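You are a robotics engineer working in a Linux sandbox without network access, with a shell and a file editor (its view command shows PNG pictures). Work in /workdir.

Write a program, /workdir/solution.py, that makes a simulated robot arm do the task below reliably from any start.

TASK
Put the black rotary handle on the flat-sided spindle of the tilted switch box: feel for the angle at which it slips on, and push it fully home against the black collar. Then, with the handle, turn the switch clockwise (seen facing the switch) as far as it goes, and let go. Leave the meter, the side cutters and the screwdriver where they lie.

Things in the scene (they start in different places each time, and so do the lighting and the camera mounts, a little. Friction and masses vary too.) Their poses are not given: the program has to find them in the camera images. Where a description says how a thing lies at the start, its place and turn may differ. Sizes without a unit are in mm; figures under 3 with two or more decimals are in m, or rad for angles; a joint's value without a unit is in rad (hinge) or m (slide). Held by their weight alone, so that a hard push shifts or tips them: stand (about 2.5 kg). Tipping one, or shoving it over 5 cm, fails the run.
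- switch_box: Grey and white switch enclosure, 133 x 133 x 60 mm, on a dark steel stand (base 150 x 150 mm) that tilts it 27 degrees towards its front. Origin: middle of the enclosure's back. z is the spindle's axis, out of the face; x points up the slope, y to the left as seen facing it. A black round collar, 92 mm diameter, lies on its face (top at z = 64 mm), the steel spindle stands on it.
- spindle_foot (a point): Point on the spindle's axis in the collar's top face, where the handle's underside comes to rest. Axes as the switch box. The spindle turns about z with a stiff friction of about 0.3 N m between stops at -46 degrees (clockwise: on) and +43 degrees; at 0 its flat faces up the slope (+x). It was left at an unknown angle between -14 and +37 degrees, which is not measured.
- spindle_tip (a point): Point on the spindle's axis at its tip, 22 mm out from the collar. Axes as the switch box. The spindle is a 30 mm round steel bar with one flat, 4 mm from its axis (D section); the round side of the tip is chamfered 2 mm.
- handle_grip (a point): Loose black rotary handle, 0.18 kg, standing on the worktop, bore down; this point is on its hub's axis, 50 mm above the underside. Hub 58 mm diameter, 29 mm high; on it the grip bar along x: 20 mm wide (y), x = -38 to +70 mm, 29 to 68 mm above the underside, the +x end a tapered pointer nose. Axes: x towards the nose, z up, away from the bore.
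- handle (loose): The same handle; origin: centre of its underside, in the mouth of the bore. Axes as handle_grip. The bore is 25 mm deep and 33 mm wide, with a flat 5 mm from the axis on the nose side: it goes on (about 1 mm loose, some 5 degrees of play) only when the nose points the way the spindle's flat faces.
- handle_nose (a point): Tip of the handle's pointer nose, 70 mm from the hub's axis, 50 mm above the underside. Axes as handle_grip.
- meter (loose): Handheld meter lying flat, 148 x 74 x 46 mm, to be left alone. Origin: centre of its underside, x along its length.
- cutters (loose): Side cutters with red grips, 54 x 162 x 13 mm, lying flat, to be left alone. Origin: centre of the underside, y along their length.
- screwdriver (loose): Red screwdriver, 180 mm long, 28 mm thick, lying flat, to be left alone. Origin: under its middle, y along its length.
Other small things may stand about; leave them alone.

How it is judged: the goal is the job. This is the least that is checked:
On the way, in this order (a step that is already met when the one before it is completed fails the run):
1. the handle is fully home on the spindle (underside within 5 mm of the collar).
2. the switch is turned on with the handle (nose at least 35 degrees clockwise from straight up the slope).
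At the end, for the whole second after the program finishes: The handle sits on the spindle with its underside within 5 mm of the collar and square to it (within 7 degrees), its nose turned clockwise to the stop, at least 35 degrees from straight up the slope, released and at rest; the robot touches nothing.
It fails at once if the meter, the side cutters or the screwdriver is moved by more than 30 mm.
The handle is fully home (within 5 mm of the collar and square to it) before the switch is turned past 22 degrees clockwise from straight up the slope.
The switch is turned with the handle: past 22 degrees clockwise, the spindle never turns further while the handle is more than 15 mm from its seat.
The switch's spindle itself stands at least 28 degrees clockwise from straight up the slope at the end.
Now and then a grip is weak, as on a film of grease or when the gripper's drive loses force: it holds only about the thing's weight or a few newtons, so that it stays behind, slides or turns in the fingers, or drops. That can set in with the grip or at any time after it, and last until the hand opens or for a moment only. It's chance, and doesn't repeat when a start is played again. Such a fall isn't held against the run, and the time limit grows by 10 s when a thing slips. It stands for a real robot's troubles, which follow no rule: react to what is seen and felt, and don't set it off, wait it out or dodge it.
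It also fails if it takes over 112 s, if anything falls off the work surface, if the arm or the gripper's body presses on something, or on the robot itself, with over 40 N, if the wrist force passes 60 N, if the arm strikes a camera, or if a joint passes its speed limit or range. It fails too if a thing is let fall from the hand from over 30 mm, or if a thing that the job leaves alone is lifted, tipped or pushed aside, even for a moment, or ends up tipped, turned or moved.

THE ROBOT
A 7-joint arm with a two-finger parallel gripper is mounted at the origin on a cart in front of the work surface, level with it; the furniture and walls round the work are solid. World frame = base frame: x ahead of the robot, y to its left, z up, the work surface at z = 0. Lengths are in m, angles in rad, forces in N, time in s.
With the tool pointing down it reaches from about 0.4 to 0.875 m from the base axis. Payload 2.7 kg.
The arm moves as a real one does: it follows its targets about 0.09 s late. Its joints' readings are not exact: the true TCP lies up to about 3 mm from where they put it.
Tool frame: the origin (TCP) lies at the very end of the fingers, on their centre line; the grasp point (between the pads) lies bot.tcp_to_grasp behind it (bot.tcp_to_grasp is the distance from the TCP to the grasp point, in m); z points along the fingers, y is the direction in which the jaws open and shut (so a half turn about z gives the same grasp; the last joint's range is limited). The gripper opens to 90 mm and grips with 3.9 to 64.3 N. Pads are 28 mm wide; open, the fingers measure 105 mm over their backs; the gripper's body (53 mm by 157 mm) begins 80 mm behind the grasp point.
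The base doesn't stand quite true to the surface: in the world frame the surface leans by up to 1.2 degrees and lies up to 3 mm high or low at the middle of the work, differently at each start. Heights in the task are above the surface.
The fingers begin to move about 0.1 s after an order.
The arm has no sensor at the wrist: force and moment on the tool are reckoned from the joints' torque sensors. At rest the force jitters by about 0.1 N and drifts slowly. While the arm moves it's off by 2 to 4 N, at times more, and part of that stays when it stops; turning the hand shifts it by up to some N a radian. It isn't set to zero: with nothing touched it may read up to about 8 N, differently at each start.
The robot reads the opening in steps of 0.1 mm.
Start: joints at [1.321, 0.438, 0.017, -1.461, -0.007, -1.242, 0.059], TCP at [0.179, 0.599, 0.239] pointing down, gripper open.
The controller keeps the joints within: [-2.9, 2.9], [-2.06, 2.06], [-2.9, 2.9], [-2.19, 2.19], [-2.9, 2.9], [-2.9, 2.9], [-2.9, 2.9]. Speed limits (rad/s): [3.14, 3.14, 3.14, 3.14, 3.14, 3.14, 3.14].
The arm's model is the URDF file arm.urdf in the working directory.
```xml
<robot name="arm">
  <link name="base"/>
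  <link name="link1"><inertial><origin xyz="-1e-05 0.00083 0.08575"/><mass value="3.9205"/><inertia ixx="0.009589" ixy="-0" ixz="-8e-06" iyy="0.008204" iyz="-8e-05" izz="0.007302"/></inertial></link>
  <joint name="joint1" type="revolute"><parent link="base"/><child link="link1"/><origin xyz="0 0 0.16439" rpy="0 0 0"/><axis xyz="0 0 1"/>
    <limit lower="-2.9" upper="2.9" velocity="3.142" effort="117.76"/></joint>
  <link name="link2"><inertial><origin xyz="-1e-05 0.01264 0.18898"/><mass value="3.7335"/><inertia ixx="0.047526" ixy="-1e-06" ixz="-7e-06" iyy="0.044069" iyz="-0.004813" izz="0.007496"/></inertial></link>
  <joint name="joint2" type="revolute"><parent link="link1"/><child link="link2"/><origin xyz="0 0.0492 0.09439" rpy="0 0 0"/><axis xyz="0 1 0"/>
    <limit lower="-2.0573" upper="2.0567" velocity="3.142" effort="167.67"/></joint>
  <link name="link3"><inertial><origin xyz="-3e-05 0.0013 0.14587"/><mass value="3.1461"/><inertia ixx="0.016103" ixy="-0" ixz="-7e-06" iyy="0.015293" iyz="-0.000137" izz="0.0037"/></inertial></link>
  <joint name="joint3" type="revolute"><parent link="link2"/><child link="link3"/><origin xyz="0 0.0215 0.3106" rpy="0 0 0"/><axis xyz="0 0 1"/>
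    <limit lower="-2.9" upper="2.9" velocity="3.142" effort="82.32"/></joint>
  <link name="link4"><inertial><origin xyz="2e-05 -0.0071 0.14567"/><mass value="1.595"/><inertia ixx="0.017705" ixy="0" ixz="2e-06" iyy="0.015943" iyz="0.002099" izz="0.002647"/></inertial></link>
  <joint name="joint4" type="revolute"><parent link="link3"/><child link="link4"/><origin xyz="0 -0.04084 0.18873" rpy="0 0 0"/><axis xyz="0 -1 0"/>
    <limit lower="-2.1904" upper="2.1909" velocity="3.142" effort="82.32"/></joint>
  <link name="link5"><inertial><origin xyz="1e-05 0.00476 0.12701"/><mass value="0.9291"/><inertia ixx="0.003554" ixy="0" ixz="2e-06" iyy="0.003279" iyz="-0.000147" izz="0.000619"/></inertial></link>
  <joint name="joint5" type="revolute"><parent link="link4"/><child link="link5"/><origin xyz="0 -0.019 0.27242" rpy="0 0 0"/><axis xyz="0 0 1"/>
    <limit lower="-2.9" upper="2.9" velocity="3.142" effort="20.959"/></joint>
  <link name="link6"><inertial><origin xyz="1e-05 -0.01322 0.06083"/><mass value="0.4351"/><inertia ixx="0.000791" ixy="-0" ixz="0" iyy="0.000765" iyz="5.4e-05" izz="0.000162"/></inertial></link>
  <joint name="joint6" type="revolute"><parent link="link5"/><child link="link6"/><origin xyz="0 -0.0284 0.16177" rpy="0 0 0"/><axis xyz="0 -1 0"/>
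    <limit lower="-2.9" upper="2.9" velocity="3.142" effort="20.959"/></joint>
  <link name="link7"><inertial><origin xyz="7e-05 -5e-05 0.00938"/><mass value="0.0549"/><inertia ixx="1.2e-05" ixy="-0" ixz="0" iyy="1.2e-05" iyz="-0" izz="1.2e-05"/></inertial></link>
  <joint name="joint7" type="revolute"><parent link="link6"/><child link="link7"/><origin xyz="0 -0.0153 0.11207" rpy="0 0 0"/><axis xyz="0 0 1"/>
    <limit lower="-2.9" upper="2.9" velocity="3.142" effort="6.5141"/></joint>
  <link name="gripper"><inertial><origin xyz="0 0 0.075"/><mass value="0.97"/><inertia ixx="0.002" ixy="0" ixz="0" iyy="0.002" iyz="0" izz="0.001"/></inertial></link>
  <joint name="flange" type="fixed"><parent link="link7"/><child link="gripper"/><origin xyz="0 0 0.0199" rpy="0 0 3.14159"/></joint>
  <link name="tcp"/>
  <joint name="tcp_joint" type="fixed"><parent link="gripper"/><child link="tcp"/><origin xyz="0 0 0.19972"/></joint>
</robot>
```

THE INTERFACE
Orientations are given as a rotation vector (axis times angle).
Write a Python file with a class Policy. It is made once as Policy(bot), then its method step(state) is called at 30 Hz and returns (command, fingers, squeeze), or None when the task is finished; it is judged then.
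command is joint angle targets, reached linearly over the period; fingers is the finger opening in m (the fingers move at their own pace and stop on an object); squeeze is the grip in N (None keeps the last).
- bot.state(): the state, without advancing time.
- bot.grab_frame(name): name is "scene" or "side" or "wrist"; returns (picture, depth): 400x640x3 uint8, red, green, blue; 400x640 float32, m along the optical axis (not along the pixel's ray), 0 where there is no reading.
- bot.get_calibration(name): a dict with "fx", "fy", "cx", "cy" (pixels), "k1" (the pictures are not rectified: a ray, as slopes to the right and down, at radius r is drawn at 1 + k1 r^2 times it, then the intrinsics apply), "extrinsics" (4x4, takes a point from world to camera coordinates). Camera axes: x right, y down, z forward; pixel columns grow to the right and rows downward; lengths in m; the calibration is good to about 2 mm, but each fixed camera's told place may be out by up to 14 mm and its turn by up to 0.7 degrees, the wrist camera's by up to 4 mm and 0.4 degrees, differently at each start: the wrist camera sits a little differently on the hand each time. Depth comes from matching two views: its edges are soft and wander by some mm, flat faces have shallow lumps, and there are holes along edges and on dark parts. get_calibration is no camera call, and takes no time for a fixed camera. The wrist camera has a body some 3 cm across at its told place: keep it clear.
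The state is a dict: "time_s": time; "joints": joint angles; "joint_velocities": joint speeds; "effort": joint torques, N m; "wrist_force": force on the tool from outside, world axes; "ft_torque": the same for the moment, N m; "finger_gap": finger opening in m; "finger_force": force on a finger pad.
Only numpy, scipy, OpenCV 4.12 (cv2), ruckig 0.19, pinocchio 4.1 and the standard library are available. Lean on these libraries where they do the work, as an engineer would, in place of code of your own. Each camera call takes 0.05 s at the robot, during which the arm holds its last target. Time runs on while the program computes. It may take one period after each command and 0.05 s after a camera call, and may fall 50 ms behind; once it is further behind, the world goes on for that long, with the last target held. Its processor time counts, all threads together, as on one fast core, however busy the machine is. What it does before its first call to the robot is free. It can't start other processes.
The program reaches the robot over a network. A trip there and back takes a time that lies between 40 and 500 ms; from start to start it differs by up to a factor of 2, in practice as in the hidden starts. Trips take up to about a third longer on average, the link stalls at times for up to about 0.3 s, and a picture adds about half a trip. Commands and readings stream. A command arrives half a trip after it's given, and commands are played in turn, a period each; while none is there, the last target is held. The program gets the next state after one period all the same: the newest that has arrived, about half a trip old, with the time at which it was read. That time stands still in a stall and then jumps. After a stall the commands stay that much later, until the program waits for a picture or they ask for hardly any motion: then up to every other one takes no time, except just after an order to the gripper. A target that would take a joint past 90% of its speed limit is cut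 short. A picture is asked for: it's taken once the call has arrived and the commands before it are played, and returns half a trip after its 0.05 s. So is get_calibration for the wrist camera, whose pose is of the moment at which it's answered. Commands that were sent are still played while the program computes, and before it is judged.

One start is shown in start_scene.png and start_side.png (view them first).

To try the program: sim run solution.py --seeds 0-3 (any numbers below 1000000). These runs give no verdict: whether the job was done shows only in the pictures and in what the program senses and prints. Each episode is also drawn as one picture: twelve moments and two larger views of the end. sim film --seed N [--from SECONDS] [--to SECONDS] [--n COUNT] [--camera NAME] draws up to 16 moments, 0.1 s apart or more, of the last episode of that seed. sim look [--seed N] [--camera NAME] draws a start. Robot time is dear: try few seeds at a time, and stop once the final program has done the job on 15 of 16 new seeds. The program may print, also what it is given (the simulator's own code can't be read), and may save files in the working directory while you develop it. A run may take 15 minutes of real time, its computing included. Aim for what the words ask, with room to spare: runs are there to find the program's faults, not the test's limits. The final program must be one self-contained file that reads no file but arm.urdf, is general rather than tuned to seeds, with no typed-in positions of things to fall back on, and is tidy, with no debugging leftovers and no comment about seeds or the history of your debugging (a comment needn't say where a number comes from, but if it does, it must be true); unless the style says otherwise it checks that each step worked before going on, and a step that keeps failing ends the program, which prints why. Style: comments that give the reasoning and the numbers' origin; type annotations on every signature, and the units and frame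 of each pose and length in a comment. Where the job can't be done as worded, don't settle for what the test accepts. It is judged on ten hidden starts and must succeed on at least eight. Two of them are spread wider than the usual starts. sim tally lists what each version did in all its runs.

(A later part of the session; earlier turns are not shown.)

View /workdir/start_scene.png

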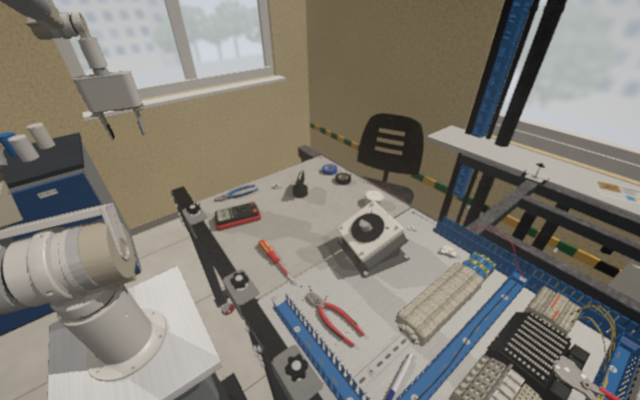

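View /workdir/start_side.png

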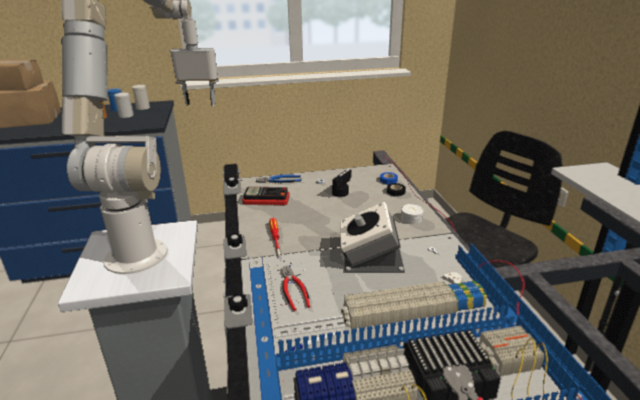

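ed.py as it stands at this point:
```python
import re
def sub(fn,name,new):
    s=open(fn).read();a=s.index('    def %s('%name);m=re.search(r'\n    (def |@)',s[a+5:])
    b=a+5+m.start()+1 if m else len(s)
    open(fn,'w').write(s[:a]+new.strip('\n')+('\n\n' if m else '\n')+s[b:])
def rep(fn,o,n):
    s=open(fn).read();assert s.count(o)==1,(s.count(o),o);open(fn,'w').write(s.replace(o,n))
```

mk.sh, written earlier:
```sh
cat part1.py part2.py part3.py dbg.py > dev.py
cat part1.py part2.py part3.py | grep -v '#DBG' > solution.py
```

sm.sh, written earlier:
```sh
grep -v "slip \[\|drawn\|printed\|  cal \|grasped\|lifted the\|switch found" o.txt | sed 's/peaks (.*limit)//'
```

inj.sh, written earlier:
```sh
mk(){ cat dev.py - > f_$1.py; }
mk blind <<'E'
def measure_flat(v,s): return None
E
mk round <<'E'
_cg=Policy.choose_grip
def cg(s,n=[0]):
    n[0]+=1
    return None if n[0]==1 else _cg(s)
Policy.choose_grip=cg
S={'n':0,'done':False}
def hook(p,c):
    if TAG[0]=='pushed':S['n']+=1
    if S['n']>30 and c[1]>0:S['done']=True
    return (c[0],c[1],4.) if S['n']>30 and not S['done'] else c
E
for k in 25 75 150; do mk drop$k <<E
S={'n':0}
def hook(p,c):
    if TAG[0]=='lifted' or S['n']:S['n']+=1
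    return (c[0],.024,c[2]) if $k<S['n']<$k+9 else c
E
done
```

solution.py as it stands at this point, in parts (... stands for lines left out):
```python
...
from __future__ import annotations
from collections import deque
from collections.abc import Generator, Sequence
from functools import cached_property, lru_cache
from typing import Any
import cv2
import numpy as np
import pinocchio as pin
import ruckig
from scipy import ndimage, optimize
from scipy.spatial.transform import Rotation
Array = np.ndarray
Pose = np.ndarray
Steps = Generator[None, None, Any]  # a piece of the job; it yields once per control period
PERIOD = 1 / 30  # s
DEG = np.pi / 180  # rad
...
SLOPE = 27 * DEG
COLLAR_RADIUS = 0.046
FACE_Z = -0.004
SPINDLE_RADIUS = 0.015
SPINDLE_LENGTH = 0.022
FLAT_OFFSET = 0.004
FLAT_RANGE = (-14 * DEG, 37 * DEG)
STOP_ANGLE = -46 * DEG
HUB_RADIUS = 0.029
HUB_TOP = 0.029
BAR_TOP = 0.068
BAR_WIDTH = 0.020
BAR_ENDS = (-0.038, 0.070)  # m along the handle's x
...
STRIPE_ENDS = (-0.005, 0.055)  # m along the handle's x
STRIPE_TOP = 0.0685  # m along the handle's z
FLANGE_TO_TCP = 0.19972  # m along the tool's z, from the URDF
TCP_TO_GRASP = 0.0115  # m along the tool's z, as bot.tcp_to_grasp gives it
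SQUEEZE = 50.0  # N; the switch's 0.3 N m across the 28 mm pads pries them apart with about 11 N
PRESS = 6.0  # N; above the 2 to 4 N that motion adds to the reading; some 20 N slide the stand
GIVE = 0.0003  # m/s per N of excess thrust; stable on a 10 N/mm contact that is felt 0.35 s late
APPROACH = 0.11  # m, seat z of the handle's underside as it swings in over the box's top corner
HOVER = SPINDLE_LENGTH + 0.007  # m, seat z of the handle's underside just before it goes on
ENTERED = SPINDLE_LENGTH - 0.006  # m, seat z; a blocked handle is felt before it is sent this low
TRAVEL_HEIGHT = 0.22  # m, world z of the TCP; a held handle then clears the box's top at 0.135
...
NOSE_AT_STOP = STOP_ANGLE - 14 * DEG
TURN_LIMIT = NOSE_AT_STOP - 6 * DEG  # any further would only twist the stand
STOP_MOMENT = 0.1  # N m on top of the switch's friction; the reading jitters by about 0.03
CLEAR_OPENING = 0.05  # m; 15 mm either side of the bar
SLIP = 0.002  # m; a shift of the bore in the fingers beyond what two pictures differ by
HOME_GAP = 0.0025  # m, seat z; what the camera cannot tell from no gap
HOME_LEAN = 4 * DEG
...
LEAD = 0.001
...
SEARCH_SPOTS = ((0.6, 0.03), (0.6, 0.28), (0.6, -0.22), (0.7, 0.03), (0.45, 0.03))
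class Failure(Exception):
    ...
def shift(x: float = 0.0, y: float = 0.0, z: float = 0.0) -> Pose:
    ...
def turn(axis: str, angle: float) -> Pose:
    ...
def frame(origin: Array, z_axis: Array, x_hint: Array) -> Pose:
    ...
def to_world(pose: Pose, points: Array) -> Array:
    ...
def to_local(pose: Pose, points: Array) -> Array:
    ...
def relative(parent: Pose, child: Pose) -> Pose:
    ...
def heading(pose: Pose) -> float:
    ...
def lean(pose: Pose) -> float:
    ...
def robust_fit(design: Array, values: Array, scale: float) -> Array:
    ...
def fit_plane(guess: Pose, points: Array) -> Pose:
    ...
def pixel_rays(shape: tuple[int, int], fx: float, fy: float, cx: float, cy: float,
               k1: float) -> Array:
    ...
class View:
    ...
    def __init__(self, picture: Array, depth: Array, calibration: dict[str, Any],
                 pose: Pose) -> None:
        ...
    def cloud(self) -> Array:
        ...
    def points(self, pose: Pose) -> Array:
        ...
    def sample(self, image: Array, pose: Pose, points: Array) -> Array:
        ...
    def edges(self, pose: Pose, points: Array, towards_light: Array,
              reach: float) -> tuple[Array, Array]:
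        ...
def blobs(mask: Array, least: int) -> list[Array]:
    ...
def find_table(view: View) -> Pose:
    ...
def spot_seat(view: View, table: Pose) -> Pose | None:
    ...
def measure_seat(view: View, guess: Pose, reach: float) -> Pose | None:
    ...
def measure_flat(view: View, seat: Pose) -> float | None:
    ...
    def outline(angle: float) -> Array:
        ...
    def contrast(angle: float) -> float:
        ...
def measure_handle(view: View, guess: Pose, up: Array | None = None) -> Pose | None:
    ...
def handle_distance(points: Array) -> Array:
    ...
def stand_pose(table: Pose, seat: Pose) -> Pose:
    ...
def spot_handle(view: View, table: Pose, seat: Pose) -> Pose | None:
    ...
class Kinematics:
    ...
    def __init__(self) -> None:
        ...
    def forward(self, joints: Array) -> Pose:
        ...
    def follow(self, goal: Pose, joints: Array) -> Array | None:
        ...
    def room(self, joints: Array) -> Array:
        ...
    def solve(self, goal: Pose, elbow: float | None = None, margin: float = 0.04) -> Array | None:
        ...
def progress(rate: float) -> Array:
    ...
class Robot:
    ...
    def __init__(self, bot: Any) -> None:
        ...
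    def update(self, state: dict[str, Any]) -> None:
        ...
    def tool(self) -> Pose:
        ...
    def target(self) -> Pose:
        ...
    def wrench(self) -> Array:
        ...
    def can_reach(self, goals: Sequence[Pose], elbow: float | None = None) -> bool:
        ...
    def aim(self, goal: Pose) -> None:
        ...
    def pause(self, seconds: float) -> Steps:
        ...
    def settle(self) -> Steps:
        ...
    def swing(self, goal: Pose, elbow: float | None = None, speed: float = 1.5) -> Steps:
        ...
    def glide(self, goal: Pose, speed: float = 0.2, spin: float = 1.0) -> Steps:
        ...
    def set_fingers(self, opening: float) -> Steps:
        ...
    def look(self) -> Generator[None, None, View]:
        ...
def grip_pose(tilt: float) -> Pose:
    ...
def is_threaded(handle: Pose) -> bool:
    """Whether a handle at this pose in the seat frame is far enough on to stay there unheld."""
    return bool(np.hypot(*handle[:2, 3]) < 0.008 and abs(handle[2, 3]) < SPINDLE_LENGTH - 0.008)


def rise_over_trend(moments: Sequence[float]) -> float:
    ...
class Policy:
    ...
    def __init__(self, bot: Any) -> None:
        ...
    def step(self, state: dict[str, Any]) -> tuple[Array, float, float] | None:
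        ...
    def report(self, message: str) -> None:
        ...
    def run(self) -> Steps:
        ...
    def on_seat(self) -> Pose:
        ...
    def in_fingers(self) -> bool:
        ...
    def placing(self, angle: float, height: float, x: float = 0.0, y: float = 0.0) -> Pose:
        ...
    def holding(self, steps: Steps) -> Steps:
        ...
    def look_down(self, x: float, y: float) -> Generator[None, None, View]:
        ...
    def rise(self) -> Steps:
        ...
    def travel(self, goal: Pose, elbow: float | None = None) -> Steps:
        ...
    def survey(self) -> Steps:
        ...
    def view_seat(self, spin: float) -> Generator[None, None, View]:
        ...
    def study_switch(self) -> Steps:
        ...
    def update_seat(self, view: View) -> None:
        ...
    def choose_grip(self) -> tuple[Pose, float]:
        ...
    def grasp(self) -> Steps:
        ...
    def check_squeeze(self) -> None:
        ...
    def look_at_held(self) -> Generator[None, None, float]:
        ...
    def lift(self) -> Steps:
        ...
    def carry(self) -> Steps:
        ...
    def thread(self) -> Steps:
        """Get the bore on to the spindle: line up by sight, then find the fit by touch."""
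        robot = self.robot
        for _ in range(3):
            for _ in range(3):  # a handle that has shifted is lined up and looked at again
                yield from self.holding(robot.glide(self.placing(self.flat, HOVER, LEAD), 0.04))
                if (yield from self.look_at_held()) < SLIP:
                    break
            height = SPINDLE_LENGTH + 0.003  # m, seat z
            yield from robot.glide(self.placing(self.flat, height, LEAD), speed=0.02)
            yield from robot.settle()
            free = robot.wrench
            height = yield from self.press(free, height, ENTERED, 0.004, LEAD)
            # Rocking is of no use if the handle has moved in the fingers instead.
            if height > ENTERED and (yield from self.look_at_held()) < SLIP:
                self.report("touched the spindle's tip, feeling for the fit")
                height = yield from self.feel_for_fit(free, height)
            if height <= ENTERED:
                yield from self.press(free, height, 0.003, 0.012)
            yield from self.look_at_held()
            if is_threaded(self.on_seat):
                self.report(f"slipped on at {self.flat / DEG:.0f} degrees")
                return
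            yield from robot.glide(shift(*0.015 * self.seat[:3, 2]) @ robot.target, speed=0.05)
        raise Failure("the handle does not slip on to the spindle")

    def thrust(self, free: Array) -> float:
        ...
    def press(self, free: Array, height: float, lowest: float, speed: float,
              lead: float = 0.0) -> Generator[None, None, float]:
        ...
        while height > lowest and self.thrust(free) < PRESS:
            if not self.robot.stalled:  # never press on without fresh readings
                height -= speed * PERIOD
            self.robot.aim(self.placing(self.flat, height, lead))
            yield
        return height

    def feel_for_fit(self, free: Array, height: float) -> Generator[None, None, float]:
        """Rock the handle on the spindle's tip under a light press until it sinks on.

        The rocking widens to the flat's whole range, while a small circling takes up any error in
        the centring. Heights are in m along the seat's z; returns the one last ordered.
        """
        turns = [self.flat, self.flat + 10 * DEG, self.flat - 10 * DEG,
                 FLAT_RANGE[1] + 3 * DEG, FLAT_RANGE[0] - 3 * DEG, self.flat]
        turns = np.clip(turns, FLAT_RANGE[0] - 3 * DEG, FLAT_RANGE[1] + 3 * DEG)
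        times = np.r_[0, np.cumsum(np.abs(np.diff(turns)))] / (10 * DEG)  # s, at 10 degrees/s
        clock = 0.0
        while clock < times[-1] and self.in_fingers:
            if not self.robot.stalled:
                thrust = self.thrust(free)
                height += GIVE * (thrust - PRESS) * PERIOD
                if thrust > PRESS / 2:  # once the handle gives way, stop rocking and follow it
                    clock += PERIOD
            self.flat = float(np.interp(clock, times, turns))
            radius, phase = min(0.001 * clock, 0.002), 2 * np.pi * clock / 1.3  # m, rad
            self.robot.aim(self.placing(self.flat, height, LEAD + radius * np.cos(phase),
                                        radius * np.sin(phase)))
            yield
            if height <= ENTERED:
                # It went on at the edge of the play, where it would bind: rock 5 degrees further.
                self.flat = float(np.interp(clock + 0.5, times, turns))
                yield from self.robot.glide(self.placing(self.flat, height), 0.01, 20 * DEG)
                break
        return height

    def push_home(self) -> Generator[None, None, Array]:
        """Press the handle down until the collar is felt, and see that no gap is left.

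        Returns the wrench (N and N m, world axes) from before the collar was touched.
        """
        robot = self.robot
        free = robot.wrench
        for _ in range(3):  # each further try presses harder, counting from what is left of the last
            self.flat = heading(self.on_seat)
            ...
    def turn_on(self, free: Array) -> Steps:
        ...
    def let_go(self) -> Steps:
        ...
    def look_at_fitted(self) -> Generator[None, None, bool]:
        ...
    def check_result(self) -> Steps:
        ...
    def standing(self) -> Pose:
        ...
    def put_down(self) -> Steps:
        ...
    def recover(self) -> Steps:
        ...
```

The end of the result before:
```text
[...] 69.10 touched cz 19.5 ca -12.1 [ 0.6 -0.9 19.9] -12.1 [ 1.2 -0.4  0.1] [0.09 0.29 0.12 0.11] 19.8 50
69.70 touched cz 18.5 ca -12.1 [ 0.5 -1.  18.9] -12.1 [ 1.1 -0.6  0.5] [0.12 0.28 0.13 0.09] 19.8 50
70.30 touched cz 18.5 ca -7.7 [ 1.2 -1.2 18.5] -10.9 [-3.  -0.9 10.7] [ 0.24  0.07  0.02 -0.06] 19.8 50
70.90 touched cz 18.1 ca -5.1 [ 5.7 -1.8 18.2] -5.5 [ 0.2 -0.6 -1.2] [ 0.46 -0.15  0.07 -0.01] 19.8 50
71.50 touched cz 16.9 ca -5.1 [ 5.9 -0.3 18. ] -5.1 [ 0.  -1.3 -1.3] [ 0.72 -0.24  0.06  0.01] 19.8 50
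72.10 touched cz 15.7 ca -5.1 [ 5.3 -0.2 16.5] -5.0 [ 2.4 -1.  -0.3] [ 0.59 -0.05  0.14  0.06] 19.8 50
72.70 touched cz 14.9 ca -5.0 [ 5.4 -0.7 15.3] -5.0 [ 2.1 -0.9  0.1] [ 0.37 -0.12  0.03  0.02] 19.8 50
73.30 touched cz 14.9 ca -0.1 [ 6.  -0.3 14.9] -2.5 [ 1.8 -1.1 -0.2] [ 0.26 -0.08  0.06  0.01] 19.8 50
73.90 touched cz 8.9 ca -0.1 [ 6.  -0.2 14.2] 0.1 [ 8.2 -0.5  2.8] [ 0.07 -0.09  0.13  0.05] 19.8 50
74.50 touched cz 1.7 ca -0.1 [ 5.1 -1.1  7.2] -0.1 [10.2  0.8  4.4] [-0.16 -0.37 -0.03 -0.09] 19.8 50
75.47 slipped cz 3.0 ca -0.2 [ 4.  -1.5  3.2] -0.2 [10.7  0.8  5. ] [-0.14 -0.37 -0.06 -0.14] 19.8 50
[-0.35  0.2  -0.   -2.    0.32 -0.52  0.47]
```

```bash
cd /workdir; python3 - <<'E'
from ed import *
P='part3.py'
rep(P,"SPINDLE_LENGTH - 0.008)","SPINDLE_LENGTH - 0.005)")
sub(P,'feel_for_fit','''
    def feel_for_fit(self, free: Array, height: float) -> Generator[None, None, float]:
        """Rock the handle on the spindle's tip under a light press until it sinks on.

        The rocking widens to the flat's whole range, while a 2 mm circling takes up any error in
        the centring. Heights are in m along the seat's z; returns the one last ordered.
        """
        blocked = self.flat
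        low, high = FLAT_RANGE[0] - 3 * DEG, FLAT_RANGE[1] + 3 * DEG
        turns = np.clip([blocked, blocked + 8 * DEG, blocked - 8 * DEG, high, low], low, high)
        times = np.r_[0, np.cumsum(np.abs(np.diff(turns)))] / (10 * DEG)  # s, at 10 degrees/s
        ceiling = height + 0.002  # the joints stick; ordered any higher, they jump clear of the tip
        clock = 0.0  # s of rocking
        while clock < times[-1] and self.in_fingers:
            if not self.robot.stalled:
                thrust = self.thrust(free)
                height = min(height + GIVE * (thrust - PRESS) * PERIOD, ceiling)
                if thrust > PRESS / 2:  # once the handle gives way, stop rocking and follow it
                    clock += PERIOD
            self.flat = float(np.interp(clock, times, turns))
            radius, phase = min(0.001 * clock, 0.002), 2 * np.pi * clock / 1.3  # m, rad
            self.robot.aim(self.placing(self.flat, height, LEAD + radius * np.cos(phase),
                                        radius * np.sin(phase)))
            yield
            if height <= ENTERED:
                # It goes on at the edge of the play, where it binds. The middle of the play lies
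                # further from the angle at which it was blocked.
                self.flat += float(np.clip(2 * (self.flat - blocked), -9 * DEG, 9 * DEG))
                yield from self.robot.glide(self.placing(self.flat, height), 0.01, 20 * DEG)
                return height
        self.flat = blocked
        return height
''')
E
sh mk.sh; sh inj.sh; (for s in 17 19 27; do sim run f_blind.py --seeds $s; done; sim run f_drop150.py --seeds 19) > o.txt; sh sm.sh; sed -n '/^# -* the job/,$p' solution.py; sed -n 1,80p solution.py; awk 'length>100' solution.py
```

```text
seed 17: ran (61.5 s, 0.18 s of it while the program computed)
  : {'wrist_N': 15.36, 'joint_speed': 0.47}
      seat/handle [ 623.5 -183.7  104.4    0.7  -26.9   -6.3] [678.2 150.    3.5  -0.1   0.6 -99.9]
      grip 0 0.0
    [ 30.4 s] touched the spindle's tip, feeling for the fit
    [ 47.2 s] slipped on at -15 degrees
    [ 50.8 s] pushed home
    [ 56.3 s] felt the stop with the nose at -63 degrees
      seat moved [-1.18  1.2   0.73] -1.7  final [ -0.2  -1.   -0.1   0.    0.1 -57.2]
    [ 60.0 s] done: the handle is -0.1 mm from the collar, 0.1 degrees off square, its nose at -57 degrees
    log 0026
1 run
seed 19: ran (49.11 s, 0.17 s of it while the program computed)
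  : {'wrist_N': 18.95, 'joint_speed': 0.47}
      seat/handle [567.3 206.4 106.6   0.8 -27.5 -15.3] [ 600.1 -107.8   -1.2    0.5   -0.7    2.4]
      grip 0 0.0
    [ 28.1 s] touched the spindle's tip, feeling for the fit
    [ 33.9 s] slipped on at 27 degrees
    [ 37.1 s] pushed home
    [ 43.6 s] felt the stop with the nose at -61 degrees
      seat moved [ 0.14 -0.07  0.17] -1.2  final [ -0.1  -1.   -0.1   0.    0.4 -56.2]
    [ 47.6 s] done: the handle is -0.1 mm from the collar, 0.4 degrees off square, its nose at -56 degrees
    log 4180
1 run
seed 27: ran (53.43 s, 0.16 s of it while the program computed)
  : {'wrist_N': 23.88, 'joint_speed': 0.48}
      seat/handle [625.7 206.9 105.5   0.5 -27.6  -6.2] [510.8 -51.5  -2.7   0.7  -0.1 -52.7]
      grip 0 0.0
    [ 27.4 s] touched the spindle's tip, feeling for the fit
    [ 37.4 s] slipped on at 19 degrees
    [ 41.6 s] pushed home
    [ 47.9 s] felt the stop with the nose at -61 degrees
      seat moved [-0.69  0.8   0.57] -1.3  final [ -0.1  -0.6   0.2   0.    0.6 -56.6]
    [ 52.0 s] done: the handle is 0.2 mm from the collar, 0.6 degrees off square, its nose at -57 degrees
    log 8297
1 run
seed 19: ran (45.09 s, 0.14 s of it while the program computed)
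  : {'wrist_N': 31.83, 'joint_speed': 0.47}
      seat/handle [567.3 206.4 106.6   0.8 -27.5 -15.3] [ 600.1 -107.8   -1.2    0.5   -0.7    2.4]
      grip 0 0.0
    [ 24.2 s] recovering: the handle is no longer properly in the fingers
    [ 43.7 s] giving up: the handle is neither on the spindle nor standing on the table
    log 4180
1 run
# ----------------------------------------------------------------------------------------- the job

def grip_pose(tilt: float) -> Pose:
    """The tool's pose in the handle frame, leaning by tilt (rad) towards the nose.

    The pads are on the hub's axis, so that a push does not twist the bar between them. The camera
    is on the nose's side, where it sees the stripe.
    """
    # The lowest corner of the 28 mm pads stays 7 mm above the hub: the camera may be 4 mm out.
    height = HUB_TOP + 0.007 + 0.014 * abs(np.sin(tilt)) + TCP_TO_GRASP * np.cos(tilt)
    return shift(z=height) @ turn("y", tilt) @ shift(z=-TCP_TO_GRASP) @ turn("x", np.pi)


def is_threaded(handle: Pose) -> bool:
    """Whether a handle at this pose in the seat frame is far enough on to stay there unheld."""
    return bool(np.hypot(*handle[:2, 3]) < 0.008 and abs(handle[2, 3]) < SPINDLE_LENGTH - 0.005)


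def rise_over_trend(moments: Sequence[float]) -> float:
    """How far (N m) the newest of one moment per period lies above the trend of the earlier ones.

    The reading drifts as the hand turns, over the whole turn by more than it rises at the stop.
    """
    earlier = moments[:-15]  # the last half second may hold the rise itself
    if len(earlier) < 30:
        return 0.0
    trend = np.polyfit(np.arange(len(earlier)), earlier, 1)
    return float(moments[-1] - np.polyval(trend, len(moments) - 1))


class Policy:
    """Finds the switch and the handle, fits the handle, turns it to the stop and lets go."""

    def __init__(self, bot: Any) -> None:
        cv2.setNumThreads(1)  # every thread's time is charged
        self.robot = Robot(bot)
        self.table = np.eye(4)  # world pose
        self.seat = np.eye(4)  # world pose
        self.handle = np.eye(4)  # world pose when last seen
        self.parking = np.eye(4)  # world pose in which the handle last stood, a clear place
        self.aloft = False  # the handle has been lifted and nothing but the hand supports it
        self.held = np.eye(4)  # the handle's pose in the tool frame
        self.stripe_error = np.eye(4)  # from the held handle as the depth shows it to the real one
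        self.flat = 0.0  # rad about the seat's z: where the spindle's flat is thought to face
        self.elbow = 0.0  # rad, joint 3 while working at the switch
        self.steps = self.run()

    def step(self, state: dict[str, Any]) -> tuple[Array, float, float] | None:
        """One period: joint targets (rad), finger opening (m) and squeeze (N); None at the end."""
        self.robot.update(state)
        try:
            next(self.steps)
        except StopIteration:
            return None
        except Failure as failure:
            self.report(f"giving up: {failure}")
            return None
        return self.robot.joints, self.robot.opening, SQUEEZE

    def report(self, message: str) -> None:
        """Print a message with the time."""
        print(f"[{self.robot.state['time_s']:5.1f} s] {message}")

    def run(self) -> Steps:
        """The whole job. After a mishap it goes on from wherever the handle is then found."""
        yield from self.survey()
        yield from self.study_switch()
        for tries_left in reversed(range(5)):
            try:
                yield from self.grasp()
                if not is_threaded(self.on_seat):
                    yield from self.lift()
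                    yield from self.carry()
                    yield from self.thread()
                free = yield from self.push_home()
                yield from self.turn_on(free)
                yield from self.let_go()
                yield from self.check_result()
                return
            except Failure as failure:
                if not tries_left:
                    raise
                self.report(f"recovering: {failure}")
            yield from self.recover()

    @property
    def on_seat(self) -> Pose:
        """The handle's pose in the seat frame when last seen."""
        return relative(self.seat, self.handle)

    @property
    def in_fingers(self) -> bool:
        """Whether the fingers are shut on something; empty, they would close all the way."""
        return self.robot.opening == 0 and self.robot.state["finger_gap"] > 0.003

    def placing(self, angle: float, height: float, x: float = 0.0, y: float = 0.0) -> Pose:
        """The world tool pose that holds the handle square to the seat.

        The handle is then at angle (rad) and height (m) in the seat frame, and off the spindle's
        axis by x and y (m) along its own axes.
        """
        return self.seat @ turn("z", angle) @ shift(x, y, height) @ np.linalg.inv(self.held)

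    def holding(self, steps: Steps) -> Steps:
        """Run steps, and break off as soon as the handle is gone from the fingers."""
        for _ in steps:
            yield
            if not self.in_fingers:
                raise Failure("the handle has slipped out of the fingers")

    def look_down(self, x: float, y: float) -> Generator[None, None, View]:
        """A picture of about 1 by 0.5 m of the table, from high over world x and y (m)."""
        yield from self.rise()
        spot = np.array([x, y]) * np.clip(np.hypot(x, y), 0.45, 0.7) / np.hypot(x, y)  # in reach
        yield from self.robot.swing(shift(*spot, 0.36) @ turn("x", np.pi))
        return (yield from self.robot.look())

    def rise(self) -> Steps:
        """Go up to the height at which the hand may cross the work, off the spindle first."""
        robot = self.robot
        x, y, z = relative(self.seat, robot.target)[:3, 3]
        if np.hypot(x, y) < 0.05 and z < 0.07:  # with the TCP above this, a held handle is off
            yield from robot.glide(shift(*(0.08 - z) * self.seat[:3, 2]) @ robot.target, speed=0.05)
        if robot.target[2, 3] < TRAVEL_HEIGHT - 0.005:
            yield from robot.glide(shift(z=TRAVEL_HEIGHT - robot.target[2, 3]) @ robot.target)

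    def travel(self, goal: Pose, elbow: float | None = None) -> Steps:
        """Go to a world tool pose: straight if it is about under the hand, else over the work.

        If elbow (rad) is given, joint 3 has to end there.
        """
        robot = self.robot
        if (np.hypot(*(goal - robot.target)[:2, 3]) > 0.04
                or np.linalg.norm(pin.log3(relative(robot.target, goal)[:3, :3])) > 5 * DEG
                or (elbow is not None and abs(robot.joints[2] - elbow) > 0.01)):
            yield from self.rise()
            yield from robot.swing(shift(z=max(TRAVEL_HEIGHT - goal[2, 3], 0)) @ goal, elbow)
        yield from robot.glide(goal)

    def survey(self) -> Steps:
        """Find the table, the switch and the handle roughly, searching the reach ahead."""
        views: list[View] = []
        seat = None
        for x, y in SEARCH_SPOTS:
            views.append((yield from self.look_down(x, y)))
            self.table = find_table(views[0])
            seat = spot_seat(views[-1], self.table) if seat is None else seat
            if seat is None:
                continue
            for view in views:
                handle = spot_handle(view, self.table, seat)
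                if handle is not None:
                    self.seat, self.handle = seat, handle
                    return
        raise Failure(f"the {'switch' if seat is None else 'handle'} is nowhere to be seen")

    def view_seat(self, spin: float) -> Generator[None, None, View]:
        """A close picture of the switch with the empty hand spun by so much (rad) about itself."""
        # Set back by 35 mm, the fingers hide nothing of the collar. The nearer the switch stands
        # to the base, the more upright the hand has to be for the elbow's sake.
        hand = turn("z", spin) @ shift(-0.035, 0, 0.1) @ turn("x", np.pi)
        goals = [self.seat @ turn("y", tilt * DEG) @ hand for tilt in (10, 16, 22, 28, 35)]
        yield from self.robot.swing(next((g for g in goals if self.robot.can_reach([g])), goals[-1]))
        return (yield from self.robot.look())

    def study_switch(self) -> Steps:
        """Measure the seat, the flat's angle and the camera's true place on the hand.

        An error in the camera's told place turns with the hand while the switch stays put, so
        pictures with the hand spun different ways tell the two apart.
        """
        seats, tools, flats = [], [], []  # world poses
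        for spin in (-60 * DEG, 0.0, 60 * DEG):
            view = yield from self.view_seat(spin)
            seat = measure_seat(view, self.seat, 0.014)
            if seat is None:
                continue
            self.seat = seat
            seats.append(seat)
            tools.append(self.robot.tool)
            if (flat := measure_flat(view, seat)) is not None:
                flats.append(seat @ turn("z", flat))
        if len(seats) < 2:
            raise Failure("the switch's collar cannot be made out from close by")
        design = np.vstack([np.c_[np.eye(3), -tool[:3, :2]] for tool in tools])
        fit = np.linalg.lstsq(design, np.concatenate([s[:3, 3] for s in seats]), rcond=None)[0]
        self.robot.mount = shift(*fit[3:]) @ self.robot.mount
        self.seat = frame(fit[:3], np.mean([s[:3, 2] for s in seats], axis=0), self.table[:3, 2])
        # Sight only says where to start feeling; without it, start in the middle of the range.
        self.flat = float(np.median([heading(relative(self.seat, f)) for f in flats] or FLAT_RANGE))
        self.report(f"switch found, its flat near {self.flat / DEG:.0f} degrees")

    def update_seat(self, view: View) -> None:
        """Take the seat's pose from a picture that also shows the handle, if the collar shows.

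        The errors of the joints and of the camera's mount then drop out between the two, and a
        stand that has shifted is followed.
        """
        seat = measure_seat(view, self.seat, 0.007)
        if seat is not None:
            self.seat = frame(seat[:3, 3], seat[:3, 2], self.table[:3, 2])

    def choose_grip(self) -> tuple[Pose, float]:
        """A grip (tool pose in the handle frame) and joint 3 at the switch (rad) that reach it all.

        Along the spindle's axis, the wrist may come closer to the base than the elbow can fold.
        A tilted grip takes the wrist further out, and swinging the elbow aside gains some more.
        """
        at_switch = [self.seat @ turn("z", angle) @ shift(z=height)
                     for angle in np.linspace(TURN_LIMIT, self.flat, 3) for height in (0, APPROACH)]
        at_handle = [] if is_threaded(self.on_seat) else [self.handle, self.handle @ shift(z=0.06)]
        for tilts in (range(0, 19, 3), range(21, 37, 3)):  # degrees; a steep tilt is a last resort
            for elbow in (0.0, -0.4, -0.8, 0.4, -1.2):
                for grip in (grip_pose(tilt * DEG) for tilt in tilts):
                    if (self.robot.can_reach([pose @ grip for pose in at_switch], elbow)
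                            and self.robot.can_reach([pose @ grip for pose in at_handle])):
                        return grip, elbow
        raise Failure("no grip lets the arm reach both the handle and the switch")

    def grasp(self) -> Steps:
        """Take the handle by its bar, where it stands on the table or sits on the spindle."""
        robot = self.robot
        threaded = is_threaded(self.on_seat)
        grip, self.elbow = self.choose_grip()
        yield from self.travel(self.handle @ shift(z=0.06) @ grip, self.elbow if threaded else None)
        view = yield from robot.look()
        support = self.seat if threaded else find_table(view)
        handle = measure_handle(view, self.handle, support[:3, 2])
        if handle is None:
            raise Failure("the handle is not where it was last seen")
        self.handle = handle
        robot.opening = CLEAR_OPENING
        yield from robot.glide(handle @ shift(z=0.04) @ grip)
        yield from robot.glide(handle @ grip, speed=0.08)
        yield from robot.set_fingers(0.0)
        self.held, self.stripe_error = np.linalg.inv(grip), np.eye(4)
        view = yield from robot.look()
        # Still resting on its support, the handle has a known pitch. What the depth makes of that
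        # pitch now is the error to take off later readings.
        guess = robot.tool @ self.held
        real, seen = measure_handle(view, guess, guess[:3, 2]), measure_handle(view, guess)
        if real is None or seen is None or abs(robot.state["finger_gap"] - BAR_WIDTH) > 0.002:
            raise Failure("the fingers have not closed squarely on the bar")
        self.handle, self.held = real, relative(robot.tool, real)
        self.stripe_error = relative(seen, real)
        if not threaded:
            self.parking = real
        self.check_squeeze()
< truncated lines 293-359 >
... yield from self.press(free, height, 0.003, 0.012)
            yield from self.look_at_held()
            if is_threaded(self.on_seat):
                self.report(f"slipped on at {self.flat / DEG:.0f} degrees")
                return
            yield from robot.glide(shift(*0.015 * self.seat[:3, 2]) @ robot.target, speed=0.05)
        raise Failure("the handle does not slip on to the spindle")

    def thrust(self, free: Array) -> float:
        """How hard (N) the handle presses along the spindle, given the wrench when it did not."""
        return float((self.robot.wrench - free)[:3] @ self.seat[:3, 2])

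    def press(self, free: Array, height: float, lowest: float, speed: float,
              lead: float = 0.0) -> Generator[None, None, float]:
        """Lower the handle from height to lowest (m, seat z) at speed (m/s), unless it is stopped.

        It stays off the axis by lead (m) towards its nose. Returns the height last ordered.
        """
        while height > lowest and self.thrust(free) < PRESS:
            if not self.robot.stalled:  # never press on without fresh readings
                height -= speed * PERIOD
            self.robot.aim(self.placing(self.flat, height, lead))
            yield
        return height

    def feel_for_fit(self, free: Array, height: float) -> Generator[None, None, float]:
        """Rock the handle on the spindle's tip under a light press until it sinks on.

        The rocking widens to the flat's whole range, while a 2 mm circling takes up any error in
        the centring. Heights are in m along the seat's z; returns the one last ordered.
        """
        blocked = self.flat
        low, high = FLAT_RANGE[0] - 3 * DEG, FLAT_RANGE[1] + 3 * DEG
        turns = np.clip([blocked, blocked + 8 * DEG, blocked - 8 * DEG, high, low], low, high)
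        times = np.r_[0, np.cumsum(np.abs(np.diff(turns)))] / (10 * DEG)  # s, at 10 degrees/s
        ceiling = height + 0.002  # the joints stick; ordered any higher, they jump clear of the tip
        clock = 0.0  # s of rocking
        while clock < times[-1] and self.in_fingers:
            if not self.robot.stalled:
                thrust = self.thrust(free)
                height = min(height + GIVE * (thrust - PRESS) * PERIOD, ceiling)
                if thrust > PRESS / 2:  # once the handle gives way, stop rocking and follow it
                    clock += PERIOD
            self.flat = float(np.interp(clock, times, turns))
            radius, phase = min(0.001 * clock, 0.002), 2 * np.pi * clock / 1.3  # m, rad
            self.robot.aim(self.placing(self.flat, height, LEAD + radius * np.cos(phase),
                                        radius * np.sin(phase)))
            yield
            if height <= ENTERED:
                # It goes on at the edge of the play, where it binds. The middle of the play lies
                # further from the angle at which it was blocked.
                self.flat += float(np.clip(2 * (self.flat - blocked), -9 * DEG, 9 * DEG))
                yield from self.robot.glide(self.placing(self.flat, height), 0.01, 20 * DEG)
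                return height
        self.flat = blocked
        return height

    def push_home(self) -> Generator[None, None, Array]:
        """Press the handle down until the collar is felt, and see that no gap is left.

        Returns the wrench (N and N m, world axes) from before the collar was touched.
        """
        robot = self.robot
        free = robot.wrench
        for _ in range(3):  # each further try presses harder, counting from what is left of the last
            self.flat = heading(self.on_seat)
            # Going on to 12 mm below the collar lets the finger tips push on the hub, should the
            # bar slide between the pads.
            yield from self.press(robot.wrench, self.on_seat[2, 3], -0.012, 0.002)
            touch = relative(self.seat, robot.tool @ self.held)[2, 3]  # m, seat z
            # Take back what was ordered while the touch was on its way, or the stand creeps off.
            yield from robot.glide(self.placing(self.flat, touch + 0.0005))
            yield from self.look_at_held()
            if self.on_seat[2, 3] < HOME_GAP and lean(self.on_seat) < HOME_LEAN:
                self.report("pushed home")
                return free
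        raise Failure("the handle does not go fully home")

    def turn_on(self, free: Array) -> Steps:
        """Turn the handle clockwise, briskly at first, then slowly until the stop is felt.

        free is the wrench (N and N m, world axes) with the handle off the collar.
        """
        robot = self.robot
        start, home = heading(self.on_seat), self.on_seat[2, 3]  # rad and m, seat frame
        slow_from = min(start, NOSE_AT_STOP + 9 * DEG)
        brisk = start + (slow_from - start) * progress(30 * DEG / max(start - slow_from, 1e-3))
        slow = np.arange(slow_from, TURN_LIMIT, -3.5 * DEG * PERIOD)
        relief = 0.001  # m along the seat's z; the arm wanders by this much, and the collar is hard
        moments: list[float] = []  # N m about the seat's z, one per period of the slow part
        for self.flat in np.r_[brisk, slow]:
            relief = np.clip(relief + GIVE * (self.thrust(free) - PRESS) * PERIOD, 0.001, 0.0022)
            robot.aim(self.placing(self.flat, home + relief))
            yield
            while robot.stalled:
                yield
            self.check_squeeze()
            if abs(robot.state["finger_gap"] - BAR_WIDTH) > 0.002:
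                raise Failure("the handle twists in the fingers and forces them apart")
            nose = heading(relative(self.seat, robot.tool @ self.held))
            if nose < slow_from:
                moments.append(float(robot.wrench[3:] @ self.seat[:3, 2]))
            # The friction is uneven; a rise well before the stop can be there is not the stop.
            if nose < NOSE_AT_STOP + DEG and rise_over_trend(moments) > STOP_MOMENT:
                self.report(f"felt the stop with the nose at {nose / DEG:.0f} degrees")
                break
        else:
            self.report("turned beyond the switch's travel without feeling a distinct stop")
        # Take the load off the flat, so that the bore slides freely, and close the relief again.
        self.flat += 4 * DEG
        yield from robot.glide(self.placing(self.flat, home + relief))
        yield from robot.settle()
        yield from self.press(robot.wrench, home + relief, home, 0.003)

    def let_go(self) -> Steps:
        """Open the fingers and draw them back until they are well clear of the bar."""
        robot = self.robot
        yield from robot.set_fingers(max(CLEAR_OPENING, min(robot.state["finger_gap"] + 0.02, 0.09)))
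        away = self.seat if np.linalg.norm(relative(self.seat, robot.tool)[:3, 3]) < 0.1 else self.table
        yield from robot.glide(shift(*0.06 * away[:3, 2]) @ robot.target)

    def look_at_fitted(self) -> Generator[None, None, bool]:
        """With the open hand drawn back from the switch: whether the handle is on the spindle."""
        view = yield from self.robot.look()
        self.update_seat(view)
        nose = heading(relative(self.seat, self.robot.tool))
        handle = measure_handle(view, self.seat @ turn("z", nose))
        if handle is None:
            return False
        self.handle = handle
        return is_threaded(self.on_seat)

    def check_result(self) -> Steps:
        """See that the released handle is home and points at the stop."""
        if not (yield from self.look_at_fitted()):
            raise Failure("the handle has not stayed on the spindle")
        gap, tilt, nose = self.on_seat[2, 3], lean(self.on_seat), heading(self.on_seat)
        summary = (f"the handle is {gap * 1000:.1f} mm from the collar, {tilt / DEG:.1f} degrees "
                   f"off square, its nose at {nose / DEG:.0f} degrees")
        if gap > HOME_GAP or tilt > HOME_LEAN or nose > STOP_ANGLE:
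            raise Failure(summary)
        self.report(f"done: {summary}")

    def standing(self) -> Pose:
        """The world tool pose that stands the held handle on its parking place.

        If the handle has swung far in the fingers, the hand only leans as much as is safe and in
        reach. The handle then lands on the hub's rim and rocks upright when released.
        """
        grip = np.linalg.inv(self.held)  # the tool's pose in the handle frame
        tilt = np.arctan2(-grip[0, 2], -grip[2, 2])
        pads = to_world(grip, np.array([0, 0, -TCP_TO_GRASP]))  # m, handle frame
        for safe in np.clip(tilt, -20 * DEG, 36 * DEG) * np.linspace(1, 0, 5):
            pose = self.parking @ shift(*pads) @ turn("y", safe - tilt) @ shift(*-pads) @ grip
            if self.robot.kinematics.solve(pose) is not None:
                break
        return pose

    def put_down(self) -> Steps:
        """Lower the held handle on to its parking place until the table is felt."""
        robot = self.robot
        yield from self.holding(self.travel(shift(z=0.025) @ self.standing()))
        try:
            yield from self.look_at_held()
            clearance = 0.012  # m, world z; a leaning hub's rim hangs up to 8 mm low
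        except Failure:
            clearance = 0.025  # unseen, it has to be felt for all the way
        yield from self.holding(robot.glide(shift(z=clearance) @ self.standing()))
        yield from robot.settle()
        free = robot.wrench
        for _ in robot.glide(shift(z=-0.001) @ self.standing(), speed=0.007):
            yield
            while robot.stalled:
                yield
            if (robot.wrench - free)[2] > PRESS:
                robot.aim(robot.tool)  # back to where the touch was read
                break

    def recover(self) -> Steps:
        """Free the hand without dropping the handle, and find out where the handle is."""
        if self.aloft and self.in_fingers:
            try:
                yield from self.put_down()
            except Failure:
                if self.in_fingers:  # better to stop with it in the hand than to let it fall
                    raise
        self.aloft = False
        yield from self.let_go()
        if np.hypot(*relative(self.seat, self.robot.tool)[:2, 3]) < 0.05:
            if (yield from self.look_at_fitted()):
                return
        for spot in (None, *SEARCH_SPOTS):  # first from where the hand is
            view = yield from (self.robot.look() if spot is None else self.look_down(*spot))
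            if (handle := spot_handle(view, self.table, self.seat)) is not None:
                self.handle = handle
                return
        raise Failure("the handle is neither on the spindle nor standing on the table")
"""Put the rotary handle on the switch's D spindle and turn the switch on.

Units are m, rad, N and s throughout. A Pose is a 4x4 matrix taking points from the frame it
describes to the world, unless its comment names another parent frame. The frames are:
  tool    origin at the finger tips, z along the fingers, y across the jaws, camera on the +x side
  table   origin on the work surface under the base, z its upward normal
  seat    origin at the spindle's foot, z out along the spindle, x up the slope
  handle  origin in the mouth of the bore, z away from the bore, x towards the nose
Angles about the seat's z count anticlockwise from straight up the slope.
"""
from __future__ import annotations

from collections import deque
from collections.abc import Generator, Sequence
from functools import cached_property, lru_cache
from typing import Any

import cv2
import numpy as np
import pinocchio as pin
import ruckig
from scipy import ndimage, optimize
from scipy.spatial.transform import Rotation

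Array = np.ndarray
Pose = np.ndarray
Steps = Generator[None, None, Any]  # a piece of the job; it yields once per control period

PERIOD = 1 / 30  # s
DEG = np.pi / 180  # rad

# From the task's description. Heights are along z of the seat or of the handle, in m.
SLOPE = 27 * DEG
COLLAR_RADIUS = 0.046
FACE_Z = -0.004
SPINDLE_RADIUS = 0.015
SPINDLE_LENGTH = 0.022
FLAT_OFFSET = 0.004
FLAT_RANGE = (-14 * DEG, 37 * DEG)
STOP_ANGLE = -46 * DEG
HUB_RADIUS = 0.029
HUB_TOP = 0.029
BAR_TOP = 0.068
BAR_WIDTH = 0.020
BAR_ENDS = (-0.038, 0.070)  # m along the handle's x

# The white pointer stripe on top of the bar, measured in wrist pictures: its ends against the hub's
# outline, its height against the collar with the handle home.
STRIPE_ENDS = (-0.005, 0.055)  # m along the handle's x
STRIPE_TOP = 0.0685  # m along the handle's z

FLANGE_TO_TCP = 0.19972  # m along the tool's z, from the URDF
TCP_TO_GRASP = 0.0115  # m along the tool's z, as bot.tcp_to_grasp gives it
SQUEEZE = 50.0  # N; the switch's 0.3 N m across the 28 mm pads pries them apart with about 11 N
PRESS = 6.0  # N; above the 2 to 4 N that motion adds to the reading; some 20 N slide the stand
GIVE = 0.0003  # m/s per N of excess thrust; stable on a 10 N/mm contact that is felt 0.35 s late
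APPROACH = 0.11  # m, seat z of the handle's underside as it swings in over the box's top corner
HOVER = SPINDLE_LENGTH + 0.007  # m, seat z of the handle's underside just before it goes on
ENTERED = SPINDLE_LENGTH - 0.006  # m, seat z; a blocked handle is felt before it is sent this low
TRAVEL_HEIGHT = 0.22  # m, world z of the TCP; a held handle then clears the box's top at 0.135
# Under load the loose bore shifts sideways too, so the nose runs some 14 degrees ahead of the
# spindle (measured from where the moment rises). Both angles are the nose's, about the seat's z.
NOSE_AT_STOP = STOP_ANGLE - 14 * DEG
TURN_LIMIT = NOSE_AT_STOP - 6 * DEG  # any further would only twist the stand
STOP_MOMENT = 0.1  # N m on top of the switch's friction; the reading jitters by about 0.03
CLEAR_OPENING = 0.05  # m; 15 mm either side of the bar
SLIP = 0.002  # m; a shift of the bore in the fingers beyond what two pictures differ by
HOME_GAP = 0.0025  # m, seat z; what the camera cannot tell from no gap
HOME_LEAN = 4 * DEG
# Only the spindle's round side is chamfered, so the bore catches from 1 mm behind the axis to
# 3.5 mm ahead of it. The handle is offered near the middle of that, in m towards its nose.
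LEAD = 0.001
# World x and y (m) of views that together cover the arm's reach ahead, the middle first.
SEARCH_SPOTS = ((0.6, 0.03), (0.6, 0.28), (0.6, -0.22), (0.7, 0.03), (0.45, 0.03))


class Failure(Exception):
    """A step did not work; the message says why."""


                lambda c: handle_distance(to_local(shift(*c[:2]) @ turn("z", c[2]), points)) / 0.004,
        yield from self.robot.swing(next((g for g in goals if self.robot.can_reach([g])), goals[-1]))
        for _ in range(3):  # each further try presses harder, counting from what is left of the last
        yield from robot.set_fingers(max(CLEAR_OPENING, min(robot.state["finger_gap"] + 0.02, 0.09)))
        away = self.seat if np.linalg.norm(relative(self.seat, robot.tool)[:3, 3]) < 0.1 else self.table
```

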